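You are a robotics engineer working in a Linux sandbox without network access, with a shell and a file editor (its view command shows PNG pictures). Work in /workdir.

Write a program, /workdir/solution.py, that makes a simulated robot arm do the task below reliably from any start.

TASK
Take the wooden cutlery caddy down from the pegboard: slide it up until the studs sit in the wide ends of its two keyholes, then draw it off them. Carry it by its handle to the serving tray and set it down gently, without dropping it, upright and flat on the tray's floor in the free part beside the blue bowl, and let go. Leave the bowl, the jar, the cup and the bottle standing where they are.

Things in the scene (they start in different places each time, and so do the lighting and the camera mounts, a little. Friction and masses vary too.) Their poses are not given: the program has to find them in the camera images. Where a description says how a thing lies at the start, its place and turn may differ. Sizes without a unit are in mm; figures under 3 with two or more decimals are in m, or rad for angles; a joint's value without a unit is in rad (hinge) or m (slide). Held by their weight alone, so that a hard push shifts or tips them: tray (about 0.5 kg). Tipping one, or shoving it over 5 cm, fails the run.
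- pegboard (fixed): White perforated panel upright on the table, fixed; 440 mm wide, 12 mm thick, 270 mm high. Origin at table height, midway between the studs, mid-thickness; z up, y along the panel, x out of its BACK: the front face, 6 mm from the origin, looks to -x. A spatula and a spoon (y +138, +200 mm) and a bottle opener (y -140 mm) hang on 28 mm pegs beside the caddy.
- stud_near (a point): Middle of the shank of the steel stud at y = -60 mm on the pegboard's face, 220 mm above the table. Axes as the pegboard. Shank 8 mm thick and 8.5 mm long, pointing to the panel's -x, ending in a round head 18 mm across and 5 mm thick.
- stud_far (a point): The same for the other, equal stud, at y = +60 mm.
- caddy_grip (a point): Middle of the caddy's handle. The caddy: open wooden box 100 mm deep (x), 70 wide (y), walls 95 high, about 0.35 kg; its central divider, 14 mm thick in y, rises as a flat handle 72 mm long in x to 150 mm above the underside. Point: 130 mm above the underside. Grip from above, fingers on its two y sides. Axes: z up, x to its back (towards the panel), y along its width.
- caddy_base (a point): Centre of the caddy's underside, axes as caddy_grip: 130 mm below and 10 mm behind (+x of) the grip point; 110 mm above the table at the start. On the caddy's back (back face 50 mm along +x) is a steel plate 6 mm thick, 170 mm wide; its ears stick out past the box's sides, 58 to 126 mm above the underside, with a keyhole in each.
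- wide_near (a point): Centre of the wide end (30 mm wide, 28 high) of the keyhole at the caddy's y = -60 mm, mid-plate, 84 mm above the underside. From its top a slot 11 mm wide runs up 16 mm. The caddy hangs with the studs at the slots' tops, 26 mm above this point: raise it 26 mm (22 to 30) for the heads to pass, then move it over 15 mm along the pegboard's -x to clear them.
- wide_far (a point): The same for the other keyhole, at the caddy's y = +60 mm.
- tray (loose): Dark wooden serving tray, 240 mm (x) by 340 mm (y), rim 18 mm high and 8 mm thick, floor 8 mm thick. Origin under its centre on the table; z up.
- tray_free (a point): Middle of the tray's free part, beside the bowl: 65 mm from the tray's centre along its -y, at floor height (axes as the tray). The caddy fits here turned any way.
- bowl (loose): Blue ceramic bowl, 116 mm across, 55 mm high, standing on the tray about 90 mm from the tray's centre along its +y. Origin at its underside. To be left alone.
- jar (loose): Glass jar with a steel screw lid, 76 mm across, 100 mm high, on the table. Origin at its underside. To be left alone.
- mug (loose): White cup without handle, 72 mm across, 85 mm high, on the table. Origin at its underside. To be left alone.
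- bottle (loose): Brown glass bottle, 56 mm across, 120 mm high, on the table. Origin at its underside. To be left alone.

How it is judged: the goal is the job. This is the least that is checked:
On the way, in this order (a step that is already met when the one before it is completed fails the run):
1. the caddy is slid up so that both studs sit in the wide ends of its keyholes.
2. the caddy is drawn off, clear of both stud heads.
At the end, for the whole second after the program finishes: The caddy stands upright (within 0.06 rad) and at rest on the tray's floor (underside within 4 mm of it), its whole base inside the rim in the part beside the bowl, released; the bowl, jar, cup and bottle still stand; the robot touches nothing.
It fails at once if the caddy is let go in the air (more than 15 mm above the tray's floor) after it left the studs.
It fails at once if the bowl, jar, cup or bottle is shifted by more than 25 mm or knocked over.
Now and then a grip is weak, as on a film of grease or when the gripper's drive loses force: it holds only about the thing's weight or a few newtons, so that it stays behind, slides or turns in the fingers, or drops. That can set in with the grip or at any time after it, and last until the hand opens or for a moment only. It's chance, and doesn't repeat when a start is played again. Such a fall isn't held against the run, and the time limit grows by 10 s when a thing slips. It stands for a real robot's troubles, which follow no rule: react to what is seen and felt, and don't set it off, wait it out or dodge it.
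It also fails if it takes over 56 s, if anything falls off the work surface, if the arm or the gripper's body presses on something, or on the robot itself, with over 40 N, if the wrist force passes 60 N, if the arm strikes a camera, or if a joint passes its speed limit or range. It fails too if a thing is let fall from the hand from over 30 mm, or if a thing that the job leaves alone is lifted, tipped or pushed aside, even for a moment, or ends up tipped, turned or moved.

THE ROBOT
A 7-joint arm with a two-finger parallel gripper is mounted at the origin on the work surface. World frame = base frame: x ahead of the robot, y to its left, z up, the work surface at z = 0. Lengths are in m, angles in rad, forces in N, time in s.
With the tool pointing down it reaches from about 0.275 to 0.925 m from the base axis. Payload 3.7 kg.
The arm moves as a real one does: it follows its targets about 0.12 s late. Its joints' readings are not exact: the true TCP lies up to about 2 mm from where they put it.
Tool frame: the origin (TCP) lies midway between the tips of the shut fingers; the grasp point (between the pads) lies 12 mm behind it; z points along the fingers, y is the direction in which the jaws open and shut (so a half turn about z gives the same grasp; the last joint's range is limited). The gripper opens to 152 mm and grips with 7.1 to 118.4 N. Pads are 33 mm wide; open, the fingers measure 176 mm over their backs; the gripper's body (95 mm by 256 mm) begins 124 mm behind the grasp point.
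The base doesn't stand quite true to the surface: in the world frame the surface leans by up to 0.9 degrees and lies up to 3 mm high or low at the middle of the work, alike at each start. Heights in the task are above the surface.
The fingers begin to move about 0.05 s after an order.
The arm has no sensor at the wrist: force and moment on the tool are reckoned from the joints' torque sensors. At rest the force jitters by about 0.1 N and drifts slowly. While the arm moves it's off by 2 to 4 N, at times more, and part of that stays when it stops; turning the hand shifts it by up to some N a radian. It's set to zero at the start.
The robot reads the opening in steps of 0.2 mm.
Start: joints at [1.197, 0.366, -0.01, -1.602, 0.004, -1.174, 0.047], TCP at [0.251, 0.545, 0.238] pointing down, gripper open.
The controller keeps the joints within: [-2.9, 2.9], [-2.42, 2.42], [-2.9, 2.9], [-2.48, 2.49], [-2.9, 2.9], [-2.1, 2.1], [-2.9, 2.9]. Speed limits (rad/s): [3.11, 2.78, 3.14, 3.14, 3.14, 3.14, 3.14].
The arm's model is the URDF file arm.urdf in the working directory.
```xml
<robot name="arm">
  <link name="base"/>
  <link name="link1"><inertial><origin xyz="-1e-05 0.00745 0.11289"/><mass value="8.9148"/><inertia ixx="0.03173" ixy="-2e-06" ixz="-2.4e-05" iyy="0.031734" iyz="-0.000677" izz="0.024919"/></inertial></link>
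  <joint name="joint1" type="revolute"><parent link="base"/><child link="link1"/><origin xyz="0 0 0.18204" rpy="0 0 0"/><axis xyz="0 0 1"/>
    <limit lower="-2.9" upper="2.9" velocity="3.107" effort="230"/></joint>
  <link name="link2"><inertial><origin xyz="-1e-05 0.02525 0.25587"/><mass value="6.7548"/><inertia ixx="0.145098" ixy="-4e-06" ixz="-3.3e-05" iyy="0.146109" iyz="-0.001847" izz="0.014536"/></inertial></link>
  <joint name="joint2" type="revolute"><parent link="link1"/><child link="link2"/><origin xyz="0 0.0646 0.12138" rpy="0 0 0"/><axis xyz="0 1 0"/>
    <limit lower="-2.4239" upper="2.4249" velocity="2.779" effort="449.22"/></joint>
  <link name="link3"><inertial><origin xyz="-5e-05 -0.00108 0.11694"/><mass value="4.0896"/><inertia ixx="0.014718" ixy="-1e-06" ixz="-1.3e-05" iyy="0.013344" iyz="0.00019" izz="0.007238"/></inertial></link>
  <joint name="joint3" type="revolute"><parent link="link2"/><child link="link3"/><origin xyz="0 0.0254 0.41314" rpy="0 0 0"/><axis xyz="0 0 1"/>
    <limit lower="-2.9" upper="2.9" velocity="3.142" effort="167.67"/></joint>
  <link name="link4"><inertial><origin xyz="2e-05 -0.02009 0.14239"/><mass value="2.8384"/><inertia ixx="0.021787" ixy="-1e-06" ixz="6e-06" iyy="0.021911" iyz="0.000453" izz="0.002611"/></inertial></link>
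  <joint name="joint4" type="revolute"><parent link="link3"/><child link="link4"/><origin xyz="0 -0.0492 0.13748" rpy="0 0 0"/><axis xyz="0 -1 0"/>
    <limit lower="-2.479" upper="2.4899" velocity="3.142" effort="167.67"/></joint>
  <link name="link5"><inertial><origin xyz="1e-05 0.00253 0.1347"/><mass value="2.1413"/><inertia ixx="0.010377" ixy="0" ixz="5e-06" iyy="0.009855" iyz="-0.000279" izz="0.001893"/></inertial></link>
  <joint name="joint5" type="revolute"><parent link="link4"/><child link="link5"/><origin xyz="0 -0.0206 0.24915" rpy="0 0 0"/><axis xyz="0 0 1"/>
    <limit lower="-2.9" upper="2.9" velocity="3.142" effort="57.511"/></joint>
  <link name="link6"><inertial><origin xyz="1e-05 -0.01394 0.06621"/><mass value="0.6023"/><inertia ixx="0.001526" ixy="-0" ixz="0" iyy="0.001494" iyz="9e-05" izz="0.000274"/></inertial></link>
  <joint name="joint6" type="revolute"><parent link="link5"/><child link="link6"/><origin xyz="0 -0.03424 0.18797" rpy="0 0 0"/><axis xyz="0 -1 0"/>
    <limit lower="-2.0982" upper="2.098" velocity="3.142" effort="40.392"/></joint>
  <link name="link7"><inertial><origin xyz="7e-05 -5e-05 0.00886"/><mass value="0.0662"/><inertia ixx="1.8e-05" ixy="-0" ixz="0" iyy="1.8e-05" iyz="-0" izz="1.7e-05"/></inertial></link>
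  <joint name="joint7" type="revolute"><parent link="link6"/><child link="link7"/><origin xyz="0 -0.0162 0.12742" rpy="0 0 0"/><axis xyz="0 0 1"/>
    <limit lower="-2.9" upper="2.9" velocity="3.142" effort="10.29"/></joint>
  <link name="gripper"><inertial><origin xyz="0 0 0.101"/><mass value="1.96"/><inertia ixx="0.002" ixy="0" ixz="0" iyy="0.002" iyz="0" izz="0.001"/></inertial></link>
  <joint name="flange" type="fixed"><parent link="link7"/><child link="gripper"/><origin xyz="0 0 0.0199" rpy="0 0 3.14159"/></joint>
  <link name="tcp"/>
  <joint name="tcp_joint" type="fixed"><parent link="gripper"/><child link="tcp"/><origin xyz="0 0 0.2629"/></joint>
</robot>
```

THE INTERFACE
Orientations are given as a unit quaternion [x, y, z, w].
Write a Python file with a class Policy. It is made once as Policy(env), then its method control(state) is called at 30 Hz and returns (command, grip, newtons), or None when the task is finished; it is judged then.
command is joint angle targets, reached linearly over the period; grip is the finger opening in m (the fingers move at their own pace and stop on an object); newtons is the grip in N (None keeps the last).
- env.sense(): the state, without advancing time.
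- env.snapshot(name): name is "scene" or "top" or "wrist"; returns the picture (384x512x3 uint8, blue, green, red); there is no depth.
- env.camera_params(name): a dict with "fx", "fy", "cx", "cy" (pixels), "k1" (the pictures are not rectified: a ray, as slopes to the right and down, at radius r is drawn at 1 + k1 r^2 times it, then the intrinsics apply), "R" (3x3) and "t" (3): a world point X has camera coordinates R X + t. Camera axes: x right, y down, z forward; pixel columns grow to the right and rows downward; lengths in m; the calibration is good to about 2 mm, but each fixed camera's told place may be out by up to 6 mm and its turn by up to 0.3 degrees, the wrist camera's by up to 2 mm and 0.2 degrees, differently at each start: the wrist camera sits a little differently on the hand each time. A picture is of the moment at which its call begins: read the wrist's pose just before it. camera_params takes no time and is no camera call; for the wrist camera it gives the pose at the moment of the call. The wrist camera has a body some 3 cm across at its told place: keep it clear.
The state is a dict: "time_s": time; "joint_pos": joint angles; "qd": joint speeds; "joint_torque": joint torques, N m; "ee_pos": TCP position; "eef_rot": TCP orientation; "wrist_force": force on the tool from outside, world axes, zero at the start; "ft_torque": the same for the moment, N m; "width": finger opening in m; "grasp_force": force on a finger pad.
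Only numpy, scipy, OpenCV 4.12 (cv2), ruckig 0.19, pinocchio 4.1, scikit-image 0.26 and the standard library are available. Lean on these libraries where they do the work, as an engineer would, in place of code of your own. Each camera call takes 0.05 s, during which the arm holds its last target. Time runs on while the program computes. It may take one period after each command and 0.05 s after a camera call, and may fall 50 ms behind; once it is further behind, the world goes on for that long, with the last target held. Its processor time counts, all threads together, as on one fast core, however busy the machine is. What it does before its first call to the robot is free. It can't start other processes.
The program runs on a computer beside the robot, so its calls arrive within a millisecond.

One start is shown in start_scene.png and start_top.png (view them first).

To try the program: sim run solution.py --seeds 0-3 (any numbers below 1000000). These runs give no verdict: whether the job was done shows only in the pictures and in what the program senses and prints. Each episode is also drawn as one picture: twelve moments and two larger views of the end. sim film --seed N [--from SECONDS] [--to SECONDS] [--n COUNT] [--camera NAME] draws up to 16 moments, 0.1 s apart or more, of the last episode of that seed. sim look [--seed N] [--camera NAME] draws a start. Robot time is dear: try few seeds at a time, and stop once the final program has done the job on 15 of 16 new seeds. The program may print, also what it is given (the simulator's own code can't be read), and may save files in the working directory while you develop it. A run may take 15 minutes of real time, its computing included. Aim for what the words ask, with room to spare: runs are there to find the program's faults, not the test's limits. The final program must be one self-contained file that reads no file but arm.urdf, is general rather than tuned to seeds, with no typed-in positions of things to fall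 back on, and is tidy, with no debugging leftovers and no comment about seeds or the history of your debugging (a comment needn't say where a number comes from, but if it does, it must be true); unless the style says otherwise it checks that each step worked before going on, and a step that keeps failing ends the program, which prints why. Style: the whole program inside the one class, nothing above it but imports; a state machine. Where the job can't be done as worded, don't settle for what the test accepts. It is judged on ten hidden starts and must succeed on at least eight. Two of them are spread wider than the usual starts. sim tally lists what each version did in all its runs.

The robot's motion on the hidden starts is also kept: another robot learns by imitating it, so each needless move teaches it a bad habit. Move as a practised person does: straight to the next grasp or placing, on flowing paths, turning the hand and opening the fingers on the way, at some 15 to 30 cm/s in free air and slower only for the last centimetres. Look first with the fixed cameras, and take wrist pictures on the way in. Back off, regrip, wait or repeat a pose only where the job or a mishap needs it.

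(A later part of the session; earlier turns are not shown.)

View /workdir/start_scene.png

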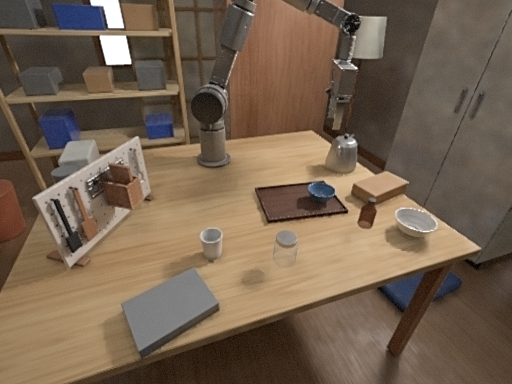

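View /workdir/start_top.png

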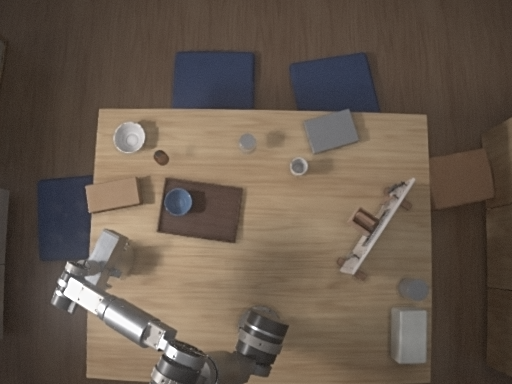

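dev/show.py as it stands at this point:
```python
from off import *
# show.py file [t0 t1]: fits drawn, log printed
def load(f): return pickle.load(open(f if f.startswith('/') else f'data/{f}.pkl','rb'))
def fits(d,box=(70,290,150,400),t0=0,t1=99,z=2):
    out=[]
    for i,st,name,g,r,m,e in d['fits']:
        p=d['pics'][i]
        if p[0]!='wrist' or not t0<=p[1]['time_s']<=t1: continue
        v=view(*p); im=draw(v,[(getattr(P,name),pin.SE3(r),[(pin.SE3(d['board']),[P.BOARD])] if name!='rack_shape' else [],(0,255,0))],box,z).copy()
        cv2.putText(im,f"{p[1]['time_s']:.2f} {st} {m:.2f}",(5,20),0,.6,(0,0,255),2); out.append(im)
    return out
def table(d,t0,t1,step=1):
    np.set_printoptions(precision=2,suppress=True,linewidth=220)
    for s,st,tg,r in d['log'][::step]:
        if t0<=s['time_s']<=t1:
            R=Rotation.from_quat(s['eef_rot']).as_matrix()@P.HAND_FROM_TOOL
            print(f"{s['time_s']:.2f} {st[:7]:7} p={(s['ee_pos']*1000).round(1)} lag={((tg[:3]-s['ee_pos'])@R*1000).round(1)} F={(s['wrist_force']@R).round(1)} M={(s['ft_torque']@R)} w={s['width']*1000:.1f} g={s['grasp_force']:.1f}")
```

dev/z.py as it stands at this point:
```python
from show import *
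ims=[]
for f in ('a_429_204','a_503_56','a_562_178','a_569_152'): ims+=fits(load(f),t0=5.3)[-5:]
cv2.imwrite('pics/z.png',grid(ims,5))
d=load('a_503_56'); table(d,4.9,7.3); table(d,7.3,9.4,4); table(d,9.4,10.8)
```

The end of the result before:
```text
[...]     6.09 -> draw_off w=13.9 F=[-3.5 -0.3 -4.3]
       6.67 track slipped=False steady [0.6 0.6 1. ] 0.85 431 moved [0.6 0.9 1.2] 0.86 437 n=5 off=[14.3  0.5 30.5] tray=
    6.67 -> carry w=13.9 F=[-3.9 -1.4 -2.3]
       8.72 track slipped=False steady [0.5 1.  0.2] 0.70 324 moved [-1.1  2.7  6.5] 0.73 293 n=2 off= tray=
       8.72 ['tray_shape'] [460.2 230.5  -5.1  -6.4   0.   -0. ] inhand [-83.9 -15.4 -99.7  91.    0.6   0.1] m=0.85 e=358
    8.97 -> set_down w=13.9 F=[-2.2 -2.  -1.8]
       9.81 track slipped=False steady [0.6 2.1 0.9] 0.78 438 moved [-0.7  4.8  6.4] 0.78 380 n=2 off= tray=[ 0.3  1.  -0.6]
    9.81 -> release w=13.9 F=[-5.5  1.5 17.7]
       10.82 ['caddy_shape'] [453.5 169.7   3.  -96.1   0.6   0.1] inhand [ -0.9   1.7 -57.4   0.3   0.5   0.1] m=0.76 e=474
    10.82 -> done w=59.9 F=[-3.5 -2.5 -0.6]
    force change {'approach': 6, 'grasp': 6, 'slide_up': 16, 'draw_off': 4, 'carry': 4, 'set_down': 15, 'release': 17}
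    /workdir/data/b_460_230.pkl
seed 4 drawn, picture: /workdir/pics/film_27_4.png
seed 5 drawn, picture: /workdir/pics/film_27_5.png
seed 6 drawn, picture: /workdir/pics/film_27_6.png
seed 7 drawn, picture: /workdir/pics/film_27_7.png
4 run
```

```bash
cd /workdir; cat > dev/z.py <<'E'
from show import *
def jt(d,t0,t1):
    B=pin.SE3(d['board']); p0=None
    for s,st,tg,r in d['log']:
        if t0<=s['time_s']<=t1:
            if p0 is None: p0=s['ee_pos']; q0=r[0]
            print(f"{s['time_s']:.2f} {st[:6]} cmd={(tg[:3]-p0)@B.rotation*1000} p={(s['ee_pos']-p0)@B.rotation*1000} F={s['wrist_force']@B.rotation} g={s['grasp_force']:.0f} dqc={(r[0]-q0)[[0,1,3,5]]*1000} dq={(s['joint_pos']-q0)[[0,1,3,5]]*1000}")
jt(load('b_448_206'),5.8,7.4); print(); jt(load('b_494_109'),5.6,6.6);print(); jt(load('b_420_251'),5.8,6.8)
table(load('b_448_206'),10.3,10.9)
E
python dev/z.py
```

```text
5.80 grasp cmd=[ 0.  -0.2 -0.6] p=[0. 0. 0.] F=[ 6.2 -0.5  6.8] g=25 dqc=[0. 0. 0. 0.] dq=[-0.  -0.6  0.4 -0.1]
5.83 slide_ cmd=[ 0.  -0.2 -0.5] p=[-0. -0. -0.] F=[ 6.3 -0.5  7.1] g=25 dqc=[ 0.  -0.   0.1 -0.1] dq=[-0.  -0.6  0.4 -0.2]
5.92 slide_ cmd=[ 0.  -0.2 -0.2] p=[ 0. -0. -0.] F=[ 6.1 -0.6  7.9] g=25 dqc=[ 0.  -0.2  0.4 -0.7] dq=[-0.1 -0.6  0.4 -0.2]
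5.95 slide_ cmd=[ 0.  -0.2  0.4] p=[-0.  0. -0.] F=[ 6.  -0.7  8.2] g=25 dqc=[ 0.  -0.7  1.2 -1.9] dq=[-0.  -0.6  0.4 -0.2]
5.98 slide_ cmd=[ 0.  -0.2  1.4] p=[ 0. -0. -0.] F=[ 6.  -0.7  8.1] g=25 dqc=[ 0.1 -1.4  2.6 -4. ] dq=[-0.  -0.6  0.4 -0.2]
6.02 slide_ cmd=[-0.  -0.3  2.8] p=[ 0. -0. -0.] F=[ 6.  -0.6  8.1] g=25 dqc=[ 0.1 -2.4  4.4 -6.8] dq=[-0.  -0.6  0.4 -0.2]
6.05 slide_ cmd=[-0.  -0.3  4.5] p=[ 0.  0. -0.] F=[ 6.  -0.7  8.2] g=25 dqc=[  0.1  -3.7   6.7 -10.4] dq=[-0.  -0.6  0.4 -0.2]
6.08 slide_ cmd=[-0.1 -0.3  6.4] p=[ 0. -0. -0.] F=[ 6.  -0.7  8.1] g=25 dqc=[  0.2  -5.    9.3 -14.4] dq=[-0.  -0.6  0.4 -0.2]
6.12 slide_ cmd=[-0.1 -0.3  8.4] p=[-0.  0.  0.] F=[ 6.  -0.7  8.1] g=25 dqc=[  0.3  -6.5  12.  -18.5] dq=[-0.  -0.6  0.5 -0.2]
6.15 slide_ cmd=[-0.2 -0.3 10.4] p=[ 0. -0. -0.] F=[5.3 2.2 6.2] g=25 dqc=[  0.3  -7.9  14.8 -22.6] dq=[-0.1 -0.6  0.5 -0.3]
6.18 slide_ cmd=[-0.2 -0.3 12.4] p=[ 0.  -0.3  0. ] F=[4.  4.3 5.6] g=25 dqc=[  0.4  -9.2  17.5 -26.7] dq=[-0.  -0.6  0.5 -1.1]
6.22 slide_ cmd=[-0.2 -0.3 14.4] p=[ 0.2 -1.3  0.1] F=[ 2.6  2.2 -1. ] g=25 dqc=[  0.4 -10.6  20.3 -30.9] dq=[ 0.  -0.5  1.  -4.2]
6.25 slide_ cmd=[-0.3 -0.3 16.4] p=[ 0.4 -1.4  0.8] F=[ 5.   7.3 -5.1] g=25 dqc=[  0.5 -12.   23.  -35. ] dq=[-0.1 -0.5  2.7 -7. ]
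6.28 slide_ cmd=[-0.3 -0.4 18.4] p=[ 0.3 -1.4  2. ] F=[ 4.2  6.5 -4.7] g=25 dqc=[  0.5 -13.3  25.8 -39.1] dq=[ -0.   -0.5   5.5 -10.9]
6.32 slide_ cmd=[-0.3 -0.4 20.4] p=[ 0.4 -1.4  3.2] F=[ 4.3  6.5 -5. ] g=25 dqc=[  0.6 -14.6  28.6 -43.2] dq=[ -0.   -0.5   8.6 -15.3]
6.35 slide_ cmd=[-0.4 -0.4 22.2] p=[ 0.3 -1.4  4.5] F=[ 4.   6.7 -6.6] g=25 dqc=[  0.6 -15.8  31.1 -46.9] dq=[ -0.   -0.6  11.5 -19.4]
6.38 slide_ cmd=[-0.4 -0.4 23.7] p=[ 0.3 -1.3  6. ] F=[ 5.   6.3 -6.3] g=25 dqc=[  0.7 -16.8  33.2 -50. ] dq=[ -0.   -1.2  14.3 -23.4]
6.42 slide_ cmd=[-0.4 -0.4 24.8] p=[ 0.3 -1.3  7.6] F=[ 6.1  6.7 -6.7] g=25 dqc=[  0.7 -17.5  34.8 -52.3] dq=[ -0.   -2.1  17.  -27.4]
6.45 slide_ cmd=[-0.4 -0.4 25.5] p=[ 0.3 -1.3  9.4] F=[ 5.8  6.7 -6.6] g=25 dqc=[  0.7 -18.   35.8 -53.8] dq=[ -0.1  -3.2  19.6 -31.3]
6.48 slide_ cmd=[-0.4 -0.4 25.8] p=[ 0.3 -1.3 11.1] F=[ 5.4  6.2 -6.2] g=25 dqc=[  0.7 -18.2  36.3 -54.5] dq=[ -0.   -4.3  22.  -34.8]
6.52 slide_ cmd=[-0.5 -0.4 25.9] p=[ 0.3 -1.5 12.7] F=[ 4.8  3.6 -5.1] g=25 dqc=[  0.7 -18.2  36.4 -54.7] dq=[ -0.   -5.5  24.1 -38.3]
6.55 slide_ cmd=[-0.5 -0.4 25.9] p=[ 0.4 -1.7 14. ] F=[ 4.4  3.  -4.8] g=25 dqc=[  0.7 -18.2  36.4 -54.7] dq=[ -0.   -6.4  25.7 -41.4]
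6.58 slide_ cmd=[-0.5 -0.4 25.9] p=[ 0.4 -2.2 15.1] F=[ 3.1  2.1 -5.4] g=25 dqc=[  0.7 -18.2  36.4 -54.7] dq=[  0.   -7.3  27.  -44.6]
6.62 slide_ cmd=[-0.5 -0.4 25.9] p=[ 0.6 -2.8 16.2] F=[ 3.   1.7 -6. ] g=25 dqc=[  0.7 -18.2  36.4 -54.7] dq=[  0.   -8.3  28.1 -47.7]
6.65 slide_ cmd=[-0.5 -0.4 25.9] p=[ 0.7 -3.  17.3] F=[ 3.4  0.7 -6.2] g=25 dqc=[  0.7 -18.2  36.4 -54.7] dq=[  0.   -9.4  29.1 -49.9]
6.68 draw_o cmd=[-0.5 -0.4 25.9] p=[ 0.7 -3.  18.4] F=[ 3.2  0.9 -6.1] g=25 dqc=[  0.8 -18.2  36.5 -54.7] dq=[ -0.  -10.5  30.1 -51.3]
6.77 draw_o cmd=[-0.8 -0.4 25.9] p=[ 0.6 -2.3 21. ] F=[ 4.1  0.8 -5.3] g=25 dqc=[  1.2 -18.1  36.6 -54.8] dq=[ -0.  -13.2  32.2 -53. ]
6.80 draw_o cmd=[-1.4 -0.4 25.9] p=[ 0.5 -2.  21.9] F=[ 4.6  0.4 -5.1] g=25 dqc=[  2.1 -17.9  37.  -54.9] dq=[ -0.  -14.2  33.  -53.5]
6.83 draw_o cmd=[-2.3 -0.4 25.9] p=[ 0.5 -1.7 22.7] F=[ 5.3  0.6 -5.3] g=25 dqc=[  3.5 -17.6  37.5 -55.1] dq=[ -0.1 -15.   33.6 -53.9]
6.87 draw_o cmd=[-3.5 -0.4 25.9] p=[ 0.4 -1.5 23.4] F=[ 5.7  0.5 -4.8] g=25 dqc=[  5.4 -17.1  38.2 -55.4] dq=[ -0.1 -15.7  34.2 -54.2]
6.90 draw_o cmd=[-5.1 -0.4 25.9] p=[ 0.3 -1.2 23.9] F=[ 6.4  0.7 -4.6] g=25 dqc=[  7.6 -16.6  39.1 -55.8] dq=[ -0.  -16.2  34.8 -54.5]
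6.93 draw_o cmd=[-6.7 -0.4 25.9] p=[ 0.3 -1.  24.4] F=[ 6.   0.6 -4.5] g=25 dqc=[ 10.1 -16.   40.  -56.2] dq=[ -0.  -16.4  35.4 -54.8]
6.97 draw_o cmd=[-8.4 -0.4 25.9] p=[ 0.2 -0.7 24.8] F=[ 6.1  0.4 -4.9] g=25 dqc=[ 12.6 -15.4  40.9 -56.6] dq=[ -0.1 -16.6  36.2 -55.1]
7.00 draw_o cmd=[-10.   -0.5  25.9] p=[ 0.  -0.3 25.1] F=[ 8.3  0.6 -4.7] g=25 dqc=[ 15.1 -14.9  41.8 -57. ] dq=[  0.2 -16.5  37.1 -55.4]
7.03 draw_o cmd=[-11.7  -0.5  25.9] p=[-0.8 -0.1 25.5] F=[ 7.9 -0.1 -4.2] g=25 dqc=[ 17.6 -14.3  42.7 -57.4] dq=[  1.2 -16.5  38.  -55.8]
7.07 draw_o cmd=[-13.4  -0.6  25.9] p=[-2.   0.  25.9] F=[ 8.6  0.3 -4.3] g=25 dqc=[ 20.1 -13.8  43.5 -57.7] dq=[  3.  -16.5  38.9 -56.1]
7.10 draw_o cmd=[-15.   -0.7  26. ] p=[-3.6  0.2 26.3] F=[ 8.7  0.7 -3.6] g=25 dqc=[ 22.6 -13.3  44.3 -58.1] dq=[  5.3 -16.5  40.  -56.4]
7.13 draw_o cmd=[-16.8  -0.8  26. ] p=[-5.4  0.2 26.7] F=[ 9.2  1.  -3.5] g=25 dqc=[ 25.3 -12.9  45.1 -58.4] dq=[  8.  -16.5  41.  -56.8]
7.17 draw_o cmd=[-18.7  -1.   26. ] p=[-7.4  0.2 27.1] F=[ 8.8  1.2 -3.2] g=25 dqc=[ 28.2 -12.4  45.9 -58.8] dq=[ 11.1 -16.5  42.  -57.1]
7.20 draw_o cmd=[-21.   -1.3  26. ] p=[-9.5  0.1 27.5] F=[ 9.   1.6 -2.7] g=25 dqc=[ 31.7 -11.9  46.7 -59.2] dq=[ 14.2 -16.5  42.9 -57.5]
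7.23 draw_o cmd=[-23.7  -1.7  26. ] p=[-11.7  -0.   27.8] F=[ 8.3  1.1 -3.3] g=25 dqc=[ 35.9 -11.5  47.4 -59.6] dq=[ 17.5 -16.5  43.7 -57.9]
7.27 draw_o cmd=[-27.   -2.3  26.1] p=[-14.   -0.2  28.2] F=[ 7.9  1.1 -2.5] g=25 dqc=[ 41.  -11.2  48.  -59.9] dq=[ 21.  -16.6  44.6 -58.2]
7.30 carry cmd=[-30.9  -3.3  26.2] p=[-16.4  -0.4  28.5] F=[ 8.1  0.8 -2.6] g=25 dqc=[ 47.2 -11.2  48.2 -60.2] dq=[ 24.7 -16.5  45.4 -58.6]
7.38 carry cmd=[-35.3  -4.7  26.3] p=[-22.8  -1.2  29.2] F=[ 7.8  2.2 -2.9] g=25 dqc=[ 54.4 -11.7  47.8 -60.3] dq=[ 34.5 -16.5  47.1 -59.4]

5.62 grasp cmd=[ 0.1 -0.2 -0.7] p=[0. 0. 0.] F=[-6.5  1.2  3.2] g=25 dqc=[0. 0. 0. 0.] dq=[ 0.3 -0.8  0.3 -0.2]
5.65 slide_ cmd=[ 0.1 -0.2 -0.6] p=[ 0. -0.  0.] F=[-6.6  1.2  3.1] g=25 dqc=[ 0.  -0.   0.1 -0.1] dq=[ 0.3 -0.8  0.3 -0.2]
5.73 slide_ cmd=[ 0.1 -0.2 -0.3] p=[-0.  0. -0.] F=[-6.6  1.2  3.1] g=25 dqc=[ 0.  -0.2  0.4 -0.7] dq=[ 0.3 -0.8  0.3 -0.2]
5.77 slide_ cmd=[ 0.1 -0.2  0.3] p=[ 0. -0. -0.] F=[-6.6  1.2  2.9] g=24 dqc=[ 0.  -0.7  1.2 -1.9] dq=[ 0.3 -0.8  0.3 -0.2]
5.80 slide_ cmd=[ 0.1 -0.2  1.3] p=[-0. -0. -0.] F=[-6.6  1.3  2.8] g=23 dqc=[ 0.1 -1.4  2.5 -3.9] dq=[ 0.3 -0.8  0.3 -0.2]
5.83 slide_ cmd=[ 0.  -0.3  2.7] p=[ 0. -0. -0.] F=[-6.7  1.3  2.8] g=22 dqc=[ 0.1 -2.4  4.3 -6.8] dq=[ 0.3 -0.8  0.3 -0.2]
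5.87 slide_ cmd=[ 0.  -0.3  4.4] p=[ 0. -0. -0.] F=[-6.7  1.3  2.7] g=22 dqc=[  0.2  -3.7   6.6 -10.3] dq=[ 0.3 -0.8  0.3 -0.2]
5.90 slide_ cmd=[-0.  -0.3  6.3] p=[ 0. -0. -0.] F=[-6.7  1.3  2.8] g=22 dqc=[  0.3  -5.    9.2 -14.2] dq=[ 0.3 -0.8  0.3 -0.2]
5.93 slide_ cmd=[-0.1 -0.4  8.3] p=[ 0. -0. -0.] F=[-6.6  1.2  2.8] g=22 dqc=[  0.3  -6.4  11.8 -18.3] dq=[ 0.3 -0.8  0.3 -0.2]
5.97 slide_ cmd=[-0.1 -0.4 10.3] p=[ 0.1 -0.1  0. ] F=[-8.3  3.7  2.8] g=22 dqc=[  0.4  -7.8  14.5 -22.3] dq=[ 0.3 -0.8  0.4 -0.6]
6.00 slide_ cmd=[-0.1 -0.5 12.3] p=[ 0.5 -0.8  0. ] F=[-9.2  3.7  1.5] g=22 dqc=[  0.5  -9.2  17.2 -26.4] dq=[ 0.3 -0.8  0.4 -2.6]
6.03 slide_ cmd=[-0.2 -0.5 14.3] p=[ 1.1 -1.9  0.3] F=[-8.   4.9 -4.3] g=22 dqc=[  0.6 -10.6  19.9 -30.5] dq=[ 0.4 -0.7  1.  -6.5]
6.07 slide_ cmd=[-0.2 -0.6 16.3] p=[ 1.4 -1.9  1.2] F=[-6.3  7.1 -3.3] g=22 dqc=[  0.7 -12.   22.6 -34.6] dq=[ 0.2 -0.8  3.2 -9.9]
6.10 slide_ cmd=[-0.3 -0.6 18.3] p=[ 1.4 -1.9  2.4] F=[-7.6  5.8 -3.6] g=22 dqc=[  0.7 -13.3  25.3 -38.6] dq=[  0.1  -0.8   6.3 -14.2]
6.13 slide_ cmd=[-0.3 -0.7 20.3] p=[ 1.5 -1.9  3.9] F=[-6.3  5.6 -4.2] g=22 dqc=[  0.8 -14.6  28.  -42.6] dq=[ -0.1  -0.8   9.8 -19.3]
6.17 slide_ cmd=[-0.3 -0.7 22.1] p=[ 1.5 -1.8  5.7] F=[-6.7  5.4 -4.4] g=22 dqc=[  0.9 -15.8  30.5 -46.3] dq=[ -0.1  -1.4  13.3 -24.3]
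6.20 slide_ cmd=[-0.4 -0.7 23.6] p=[ 1.5 -1.8  7.9] F=[-6.8  4.8 -4.3] g=22 dqc=[  0.9 -16.8  32.6 -49.4] dq=[ -0.1  -2.5  16.8 -29.4]
6.23 slide_ cmd=[-0.4 -0.8 24.7] p=[ 1.4 -1.8 10.4] F=[-6.6  3.9 -2.8] g=22 dqc=[  1.  -17.5  34.2 -51.7] dq=[ -0.1  -4.3  20.2 -34.3]
6.27 slide_ cmd=[-0.4 -0.8 25.4] p=[ 1.4 -1.7 13.1] F=[-6.1  3.3 -2.7] g=22 dqc=[  1.  -17.9  35.2 -53.1] dq=[ -0.1  -6.4  23.3 -39. ]
6.30 slide_ cmd=[-0.4 -0.8 25.7] p=[ 1.3 -1.7 15.7] F=[-5.5  2.4 -2.2] g=22 dqc=[  1.  -18.1  35.6 -53.8] dq=[ -0.1  -8.6  26.2 -43.2]
6.33 slide_ cmd=[-0.4 -0.8 25.8] p=[ 1.3 -1.7 18.1] F=[-5.1  2.6 -1.8] g=22 dqc=[  1.  -18.2  35.8 -54. ] dq=[ -0.1 -10.9  28.6 -46.8]
6.37 slide_ cmd=[-0.4 -0.8 25.8] p=[ 1.2 -1.6 20.2] F=[-4.7  1.7 -1.6] g=22 dqc=[  1.  -18.2  35.8 -54. ] dq=[ -0.1 -12.8  30.6 -49.7]
6.40 slide_ cmd=[-0.4 -0.8 25.8] p=[ 1.2 -1.5 21.9] F=[-4.9  1.8 -2. ] g=22 dqc=[  1.  -18.2  35.8 -54. ] dq=[ -0.1 -14.4  32.1 -51.6]
6.43 slide_ cmd=[-0.4 -0.8 25.8] p=[ 1.1 -1.3 23.1] F=[-5.   1.4 -2.3] g=22 dqc=[  1.  -18.2  35.8 -54. ] dq=[ -0.1 -15.7  33.1 -52.8]
6.47 slide_ cmd=[-0.4 -0.8 25.8] p=[ 1.  -1.1 24. ] F=[-5.7  0.9 -2.9] g=22 dqc=[  1.  -18.2  35.8 -54. ] dq=[ -0.1 -16.6  33.8 -53.4]
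6.50 put_ba cmd=[-0.4 -0.8 25.8] p=[ 0.9 -1.  24.5] F=[-5.7  1.2 -2.7] g=22 dqc=[  1.  -18.2  35.8 -54. ] dq=[ -0.1 -17.1  34.2 -53.8]
6.58 put_ba cmd=[-0.4 -0.8 25.8] p=[ 0.8 -0.9 25.1] F=[-5.5  0.7 -2.5] g=22 dqc=[  1.  -18.2  35.8 -54. ] dq=[ -0.1 -17.6  34.8 -54.2]

5.80 grasp cmd=[ 0.2 -0.2 -0.4] p=[0. 0. 0.] F=[2.  5.  1.5] g=25 dqc=[0. 0. 0. 0.] dq=[ 0.2 -0.5  0.3  0. ]
5.83 slide_ cmd=[ 0.2 -0.2 -0.4] p=[-0. -0. -0.] F=[2.1 5.  1.6] g=25 dqc=[ 0.  -0.   0.1 -0.1] dq=[ 0.2 -0.5  0.3  0. ]
5.92 slide_ cmd=[ 0.2 -0.2 -0.1] p=[-0.  0.  0.] F=[2.1 5.  1.6] g=25 dqc=[ 0.  -0.2  0.4 -0.7] dq=[ 0.2 -0.5  0.3  0.1]
5.95 slide_ cmd=[ 0.2 -0.2  0.5] p=[-0. -0. -0.] F=[2.  5.  1.6] g=25 dqc=[ 0.  -0.7  1.3 -1.9] dq=[ 0.2 -0.5  0.3  0.1]
5.98 slide_ cmd=[ 0.1 -0.2  1.5] p=[-0. -0. -0.] F=[2.  5.2 1.4] g=14 dqc=[ 0.  -1.4  2.6 -4. ] dq=[ 0.2 -0.5  0.3  0.1]
6.02 slide_ cmd=[ 0.1 -0.2  2.9] p=[-0.  0. -0.] F=[2.  5.2 1.3] g=11 dqc=[ 0.1 -2.5  4.5 -6.9] dq=[ 0.2 -0.5  0.3  0.1]
6.05 slide_ cmd=[ 0.1 -0.2  4.6] p=[-0.  0.  0.] F=[1.9 5.3 1.2] g=11 dqc=[  0.1  -3.7   6.8 -10.5] dq=[ 0.2 -0.5  0.3  0.1]
6.08 slide_ cmd=[ 0.  -0.2  6.6] p=[-0.  0.  0.] F=[2.  5.2 1.2] g=11 dqc=[  0.2  -5.1   9.5 -14.6] dq=[ 0.2 -0.5  0.3  0.1]
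6.12 slide_ cmd=[ 0.  -0.2  8.6] p=[-0.  0.  0.] F=[2.  5.3 1.3] g=11 dqc=[  0.2  -6.5  12.2 -18.7] dq=[ 0.2 -0.5  0.3  0.1]
6.15 slide_ cmd=[-0.  -0.2 10.6] p=[ 0.  -0.2  0. ] F=[1.1 8.2 1.1] g=11 dqc=[  0.3  -7.9  15.  -22.9] dq=[ 0.2 -0.5  0.4 -0.6]
6.18 slide_ cmd=[-0.1 -0.2 12.6] p=[ 0.2 -1.   0. ] F=[ 1.8 11.3 -1.5] g=11 dqc=[  0.3  -9.3  17.8 -27.1] dq=[ 0.2 -0.5  0.4 -2.7]
6.22 slide_ cmd=[-0.1 -0.2 14.6] p=[ 0.3 -1.1  0.5] F=[ 2.8 12.2 -2. ] g=11 dqc=[  0.4 -10.7  20.5 -31.3] dq=[ 0.2 -0.4  1.6 -4.7]
6.25 slide_ cmd=[-0.1 -0.2 16.6] p=[ 0.2 -1.1  1.5] F=[ 1.3 11.6 -2. ] g=11 dqc=[  0.4 -12.1  23.4 -35.5] dq=[ 0.2 -0.5  4.2 -8.4]
6.28 slide_ cmd=[-0.2 -0.2 18.6] p=[ 0.3 -1.2  2.8] F=[ 2.5 11.2 -2.2] g=11 dqc=[  0.5 -13.5  26.2 -39.7] dq=[  0.2  -0.5   7.1 -12.7]
6.32 slide_ cmd=[-0.2 -0.2 20.5] p=[ 0.3 -1.2  3.9] F=[ 1.8 10.6 -2.2] g=11 dqc=[  0.5 -14.8  29.  -43.8] dq=[  0.2  -0.5  10.  -16.8]
6.35 slide_ cmd=[-0.3 -0.1 22.3] p=[ 0.3 -1.2  5.2] F=[ 2.  10.8 -2.4] g=11 dqc=[  0.6 -16.   31.6 -47.5] dq=[  0.2  -0.8  12.8 -20.9]
6.38 slide_ cmd=[-0.3 -0.1 23.8] p=[ 0.3 -1.2  6.8] F=[ 1.6 10.6 -2.5] g=11 dqc=[  0.6 -17.   33.7 -50.7] dq=[  0.2  -1.5  15.6 -25. ]
6.42 slide_ cmd=[-0.3 -0.1 24.9] p=[ 0.3 -1.2  8.6] F=[ 1.6  8.9 -2.2] g=11 dqc=[  0.6 -17.7  35.3 -53. ] dq=[  0.2  -2.6  18.3 -29.2]
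6.45 slide_ cmd=[-0.3 -0.1 25.6] p=[ 0.3 -1.2 10.4] F=[ 1.1  8.9 -2.1] g=11 dqc=[  0.6 -18.1  36.3 -54.4] dq=[  0.2  -3.8  20.9 -33.1]
6.48 slide_ cmd=[-0.3 -0.1 26. ] p=[ 0.3 -1.2 12.1] F=[ 0.8  9.8 -1.8] g=11 dqc=[  0.6 -18.4  36.8 -55.2] dq=[  0.2  -5.   23.3 -36.7]
6.52 slide_ cmd=[-0.3 -0.1 26.1] p=[ 0.3 -1.2 13.7] F=[ 0.7  9.3 -1.3] g=11 dqc=[  0.6 -18.4  36.9 -55.4] dq=[  0.2  -6.1  25.4 -39.9]
6.55 slide_ cmd=[-0.3 -0.1 26.1] p=[ 0.3 -1.2 14.9] F=[ 1.6  9.1 -1.4] g=11 dqc=[  0.6 -18.4  37.  -55.4] dq=[  0.2  -7.1  27.1 -42.4]
6.58 slide_ cmd=[-0.3 -0.1 26.1] p=[ 0.3 -1.2 15.9] F=[ 2.1  9.9 -2.1] g=11 dqc=[  0.6 -18.4  37.  -55.4] dq=[  0.2  -7.8  28.3 -44.3]
6.62 slide_ cmd=[-0.3 -0.1 26.1] p=[ 0.3 -1.2 16.8] F=[ 2.   9.4 -2.4] g=11 dqc=[  0.6 -18.4  37.  -55.4] dq=[  0.2  -8.6  29.5 -46. ]
6.65 slide_ cmd=[-0.3 -0.1 26.1] p=[ 0.3 -1.2 17.6] F=[ 2.  10.5 -2.6] g=11 dqc=[  0.6 -18.4  37.  -55.4] dq=[  0.2  -9.2  30.3 -47.3]
6.68 put_ba cmd=[-0.3 -0.1 26.1] p=[ 0.3 -1.2 18.3] F=[ 1.8 10.3 -2. ] g=11 dqc=[  0.6 -18.4  37.  -55.4] dq=[  0.2  -9.9  31.  -48.4]
6.77 put_ba cmd=[-0.3 -0.1 26.1] p=[ 0.3 -1.1 20.1] F=[ 1.8  9.9 -1.8] g=11 dqc=[  0.6 -18.4  37.  -55.4] dq=[  0.2 -11.7  32.6 -50.9]
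6.80 put_ba cmd=[-0.3 -0.1 26.1] p=[ 0.3 -1.1 20.8] F=[ 2.   9.9 -2.1] g=11 dqc=[  0.6 -18.4  37.  -55.4] dq=[  0.2 -12.6  33.1 -51.8]
10.30 set_dow p=[460.9 143.3 119.8] lag=[ 0.3 -1.2 -3.5] F=[ 6.2 -1.9 -1.8] M=[-0.55 -0.72  1.07] w=13.9 g=25.0
10.33 set_dow p=[460.7 143.4 119.2] lag=[ 0.4 -1.1 -3.2] F=[ 6.3 -2.1 -1.8] M=[-0.57 -0.72  1.11] w=13.9 g=25.0
10.37 set_dow p=[460.7 143.4 118.8] lag=[ 0.5 -1.  -3. ] F=[ 6.4 -2.5 -1.7] M=[-0.63 -0.74  1.17] w=13.9 g=25.0
10.40 set_dow p=[460.6 143.5 118.3] lag=[ 0.5 -0.9 -2.8] F=[ 6.4 -2.8 -1.5] M=[-0.69 -0.72  1.24] w=13.9 g=25.0
10.43 set_dow p=[460.5 143.5 117.9] lag=[ 0.6 -0.9 -2.7] F=[ 6.3 -2.6 -1.3] M=[-0.67 -0.69  1.17] w=13.9 g=25.0
10.47 set_dow p=[460.4 143.5 117.4] lag=[ 0.6 -0.8 -2.5] F=[ 6.  -2.3 -1.6] M=[-0.6  -0.7   1.11] w=13.9 g=25.0
10.50 set_dow p=[460.2 143.5 117. ] lag=[ 0.7 -0.6 -2.4] F=[ 5.9 -2.1 -1.3] M=[-0.6  -0.63  1.07] w=13.9 g=25.0
10.53 set_dow p=[460.1 143.5 116.5] lag=[ 0.7 -0.5 -2.3] F=[ 6.1 -2.3 -1.4] M=[-0.62 -0.68  1.12] w=13.9 g=25.0
10.57 set_dow p=[460.  143.5 116.1] lag=[ 0.7 -0.4 -2.1] F=[ 6.2 -2.3 -1.2] M=[-0.67 -0.66  1.1 ] w=13.9 g=25.0
10.60 set_dow p=[459.9 143.5 115.6] lag=[ 0.7 -0.3 -2. ] F=[ 5.9 -2.4 -1.3] M=[-0.66 -0.65  1.08] w=13.9 g=25.0
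10.63 set_dow p=[459.8 143.5 115.2] lag=[0. 0. 0.] F=[ 4.7 -4.2  4. ] M=[-0.96 -0.43  1.08] w=13.9 g=25.0
10.67 release p=[459.9 143.7 115.1] lag=[ 0.1 -0.1  0.2] F=[ 1.5 -5.1 19.5] M=[-1.38  0.07  1.08] w=13.9 g=25.0
10.75 release p=[459.8 143.7 115.1] lag=[ 0.2 -0.   0.2] F=[ 1.4 -5.8 20.5] M=[-1.43  0.11  1.12] w=13.9 g=25.0
10.78 release p=[459.8 143.6 114.9] lag=[0.1 0.1 0.3] F=[ 5.3 -2.7  2.3] M=[-0.77 -0.54  1.14] w=14.7 g=0.0
10.82 release p=[459.8 143.6 115. ] lag=[ 0.1 -0.   0.3] F=[ 5.7 -1.7  3.1] M=[-0.59 -0.6   1.1 ] w=18.8 g=0.0
10.85 release p=[459.7 143.6 114.9] lag=[0.1 0.1 0.7] F=[ 6.1 -4.   1.5] M=[-0.88 -0.65  1.08] w=24.6 g=0.0
10.88 release p=[459.9 143.7 115. ] lag=[ 0.1 -0.   1.2] F=[ 5.1 -1.5  2.8] M=[-0.52 -0.59  1.11] w=31.3 g=0.0
```

```bash
cd /workdir; cat > dev/jm.py <<'E'
from show import *
from scipy.signal import lfilter
def series(d):
    t=np.array([s['time_s'] for s,*_ in d['log']]); q=np.array([s['joint_pos'] for s,*_ in d['log']]); c=np.array([l[3][0] for l in d['log']])
    # command k is reached linearly over the last period before the next reading
    T=[t[0]];C=[q[0]]
    for k in range(len(t)-1): T+=[t[k+1]-1/30,t[k+1]]; C+=[C[-1],c[k]]
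    tt=np.arange(0,t[-1],.002); C=np.array(C)
    return t,q,tt,np.column_stack([np.interp(tt,T,C[:,j]) for j in range(7)])
def ref(tt,C,t,delay,tau):
    a=np.exp(-.002/tau); F=lfilter([1-a],[1,-a],C-C[0],axis=0)+C[0]
    return np.column_stack([np.interp(t-delay,tt,F[:,j]) for j in range(7)])
def plot(rows,t,W=1900,H=200):
    out=[]
    for name,ys,sc in rows:
        im=np.full((H,W,3),255,np.uint8); cv2.line(im,(0,H//2),(W,H//2),(200,200,200))
        for k in range(int(t[-1])+1): x=int(k/t[-1]*W); cv2.line(im,(x,0),(x,H),(230,230,230)); cv2.putText(im,str(k),(x,H-3),0,.4,0)
        for y,s,col in zip(ys,sc,((255,0,0),(0,0,255),(0,150,0))): cv2.polylines(im,[np.c_[t/t[-1]*W,H/2-y/s*H/2].astype(np.int32)],False,col,1,cv2.LINE_AA)
        cv2.putText(im,f'{name} {sc}',(5,15),0,.5,0); im[-1]=0; out.append(im)
    return np.vstack(out)
if __name__=='__main__':
    t,q,tt,C=series(load('b_448_206'))
    m=(t>1.5)&(t<4)
    b=min((np.abs(ref(tt,C,t,dl,ta)-q)[m][:,[0,6]].mean(),dl,ta) for dl in np.arange(0,.14,.005) for ta in np.arange(.005,.14,.005)); print(b)
    r=ref(tt,C,t,*b[1:]); v=np.gradient(r,t,axis=0)
    cv2.imwrite('pics/z.png',plot([(f'j{j+1} err, vel',(r[:,j]-q[:,j],v[:,j]),(.02,.2)) for j in (0,1,3,4,5,6)],t))
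E
python dev/jm.py
```

View /workdir/pics/z.png

```text
(np.float64(0.0002824007850377898), np.float64(0.05), np.float64(0.065))
```

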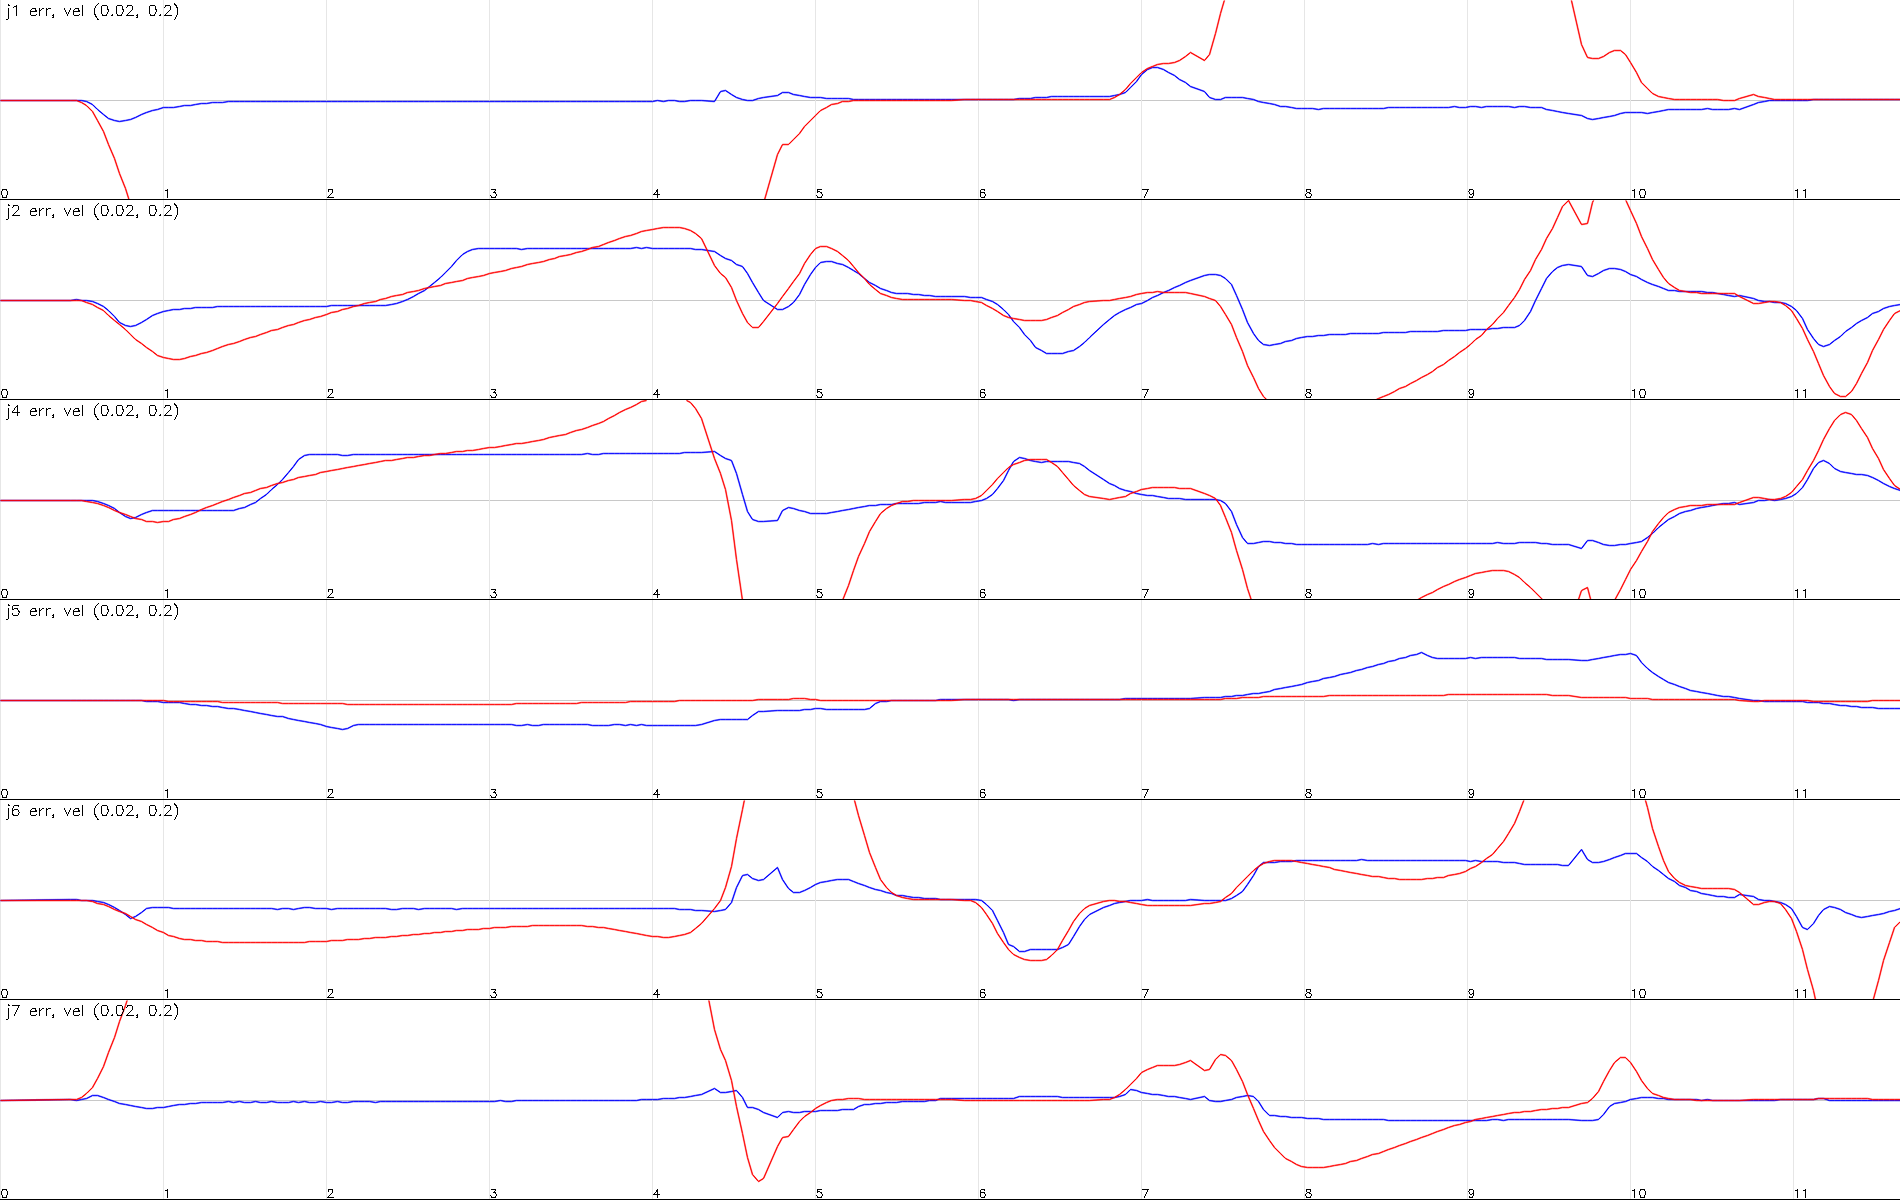

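```bash
cd /workdir; cat > dev/jm2.py <<'E'
from jm import *
from scipy.optimize import least_squares
D=[]
for f in ('b_448_206','b_460_230','a_562_178','a_503_56','b_494_109'):
    d=load(f); t,q,tt,C=series(d); g=np.arange(0,t[-1],.01); r=ref(tt,C,g,.05,.065)
    ok=np.array([l[1] not in ('grasp','slide_up','release') for l in d['log']])
    D.append((t,q,g,r,ok))
def simu(p,r,mode):
    w=p[:7]*1e-3; tau=p[7]; v0=p[8]; q=r[0].copy(); I=np.zeros(7); out=[]; v=np.abs(np.gradient(r,.01,axis=0))
    sp=v.max(1,keepdims=True) if mode==0 else np.linalg.norm(v,axis=1,keepdims=True) if mode==1 else v
    gate=1/(1+(sp/v0)**abs(p[9]))
    for k in range(len(r)):
        u=r[k]+I; q=np.minimum(np.maximum(q,u-w/2),u+w/2); I=I+(r[k]-q)*gate[k]*(.01/tau); out.append(q)
    return np.array(out)
def res(p,mode,DD):
    return np.concatenate([((np.column_stack([np.interp(t,g,c) for c in simu(p,r,mode).T])-q)[ok]).ravel()*1000 for t,q,g,r,ok in DD])
np.set_printoptions(precision=3)
for mode in range(3):
    s=least_squares(res,[6,11,10,11,12,11,4,.2,.04,4],args=(mode,D),loss='soft_l1',diff_step=.02,max_nfev=15); print(mode,s.x,s.cost,np.std(s.fun))
    if mode==0: p=s.x
t,q,g,r,ok=D[0]; m=simu(p,r,0); I=lambda a:np.column_stack([np.interp(t,g,c) for c in a.T])
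cv2.imwrite('pics/z.png',plot([(f'j{j+1}',((I(r)-q)[:,j],I(r-m)[:,j]),(.02,.02)) for j in (0,1,3,4,5,6)],t,H=150))
E
python dev/jm2.py
```

View /workdir/pics/z.png

```text
0 [  3.941   6.632  10.      7.371   4.827  -1.798  -1.25    0.259   0.215 -15.448] 9898.468422615839 2.416183931581878
1 [  3.401   7.249  10.      7.03    6.795  -1.322  -1.516   0.25    0.255 -14.982] 9284.85757056491 2.3273850607151636
2 [ 2.863  9.114 10.     9.648 45.127  6.584  0.818  0.149  0.016  3.627] 9027.182548128487 2.2783411695883813
/workdir/dev/jm2.py:11: RuntimeWarning: invalid value encountered in power
  gate=1/(1+(sp/v0)**abs(p[9]))
```

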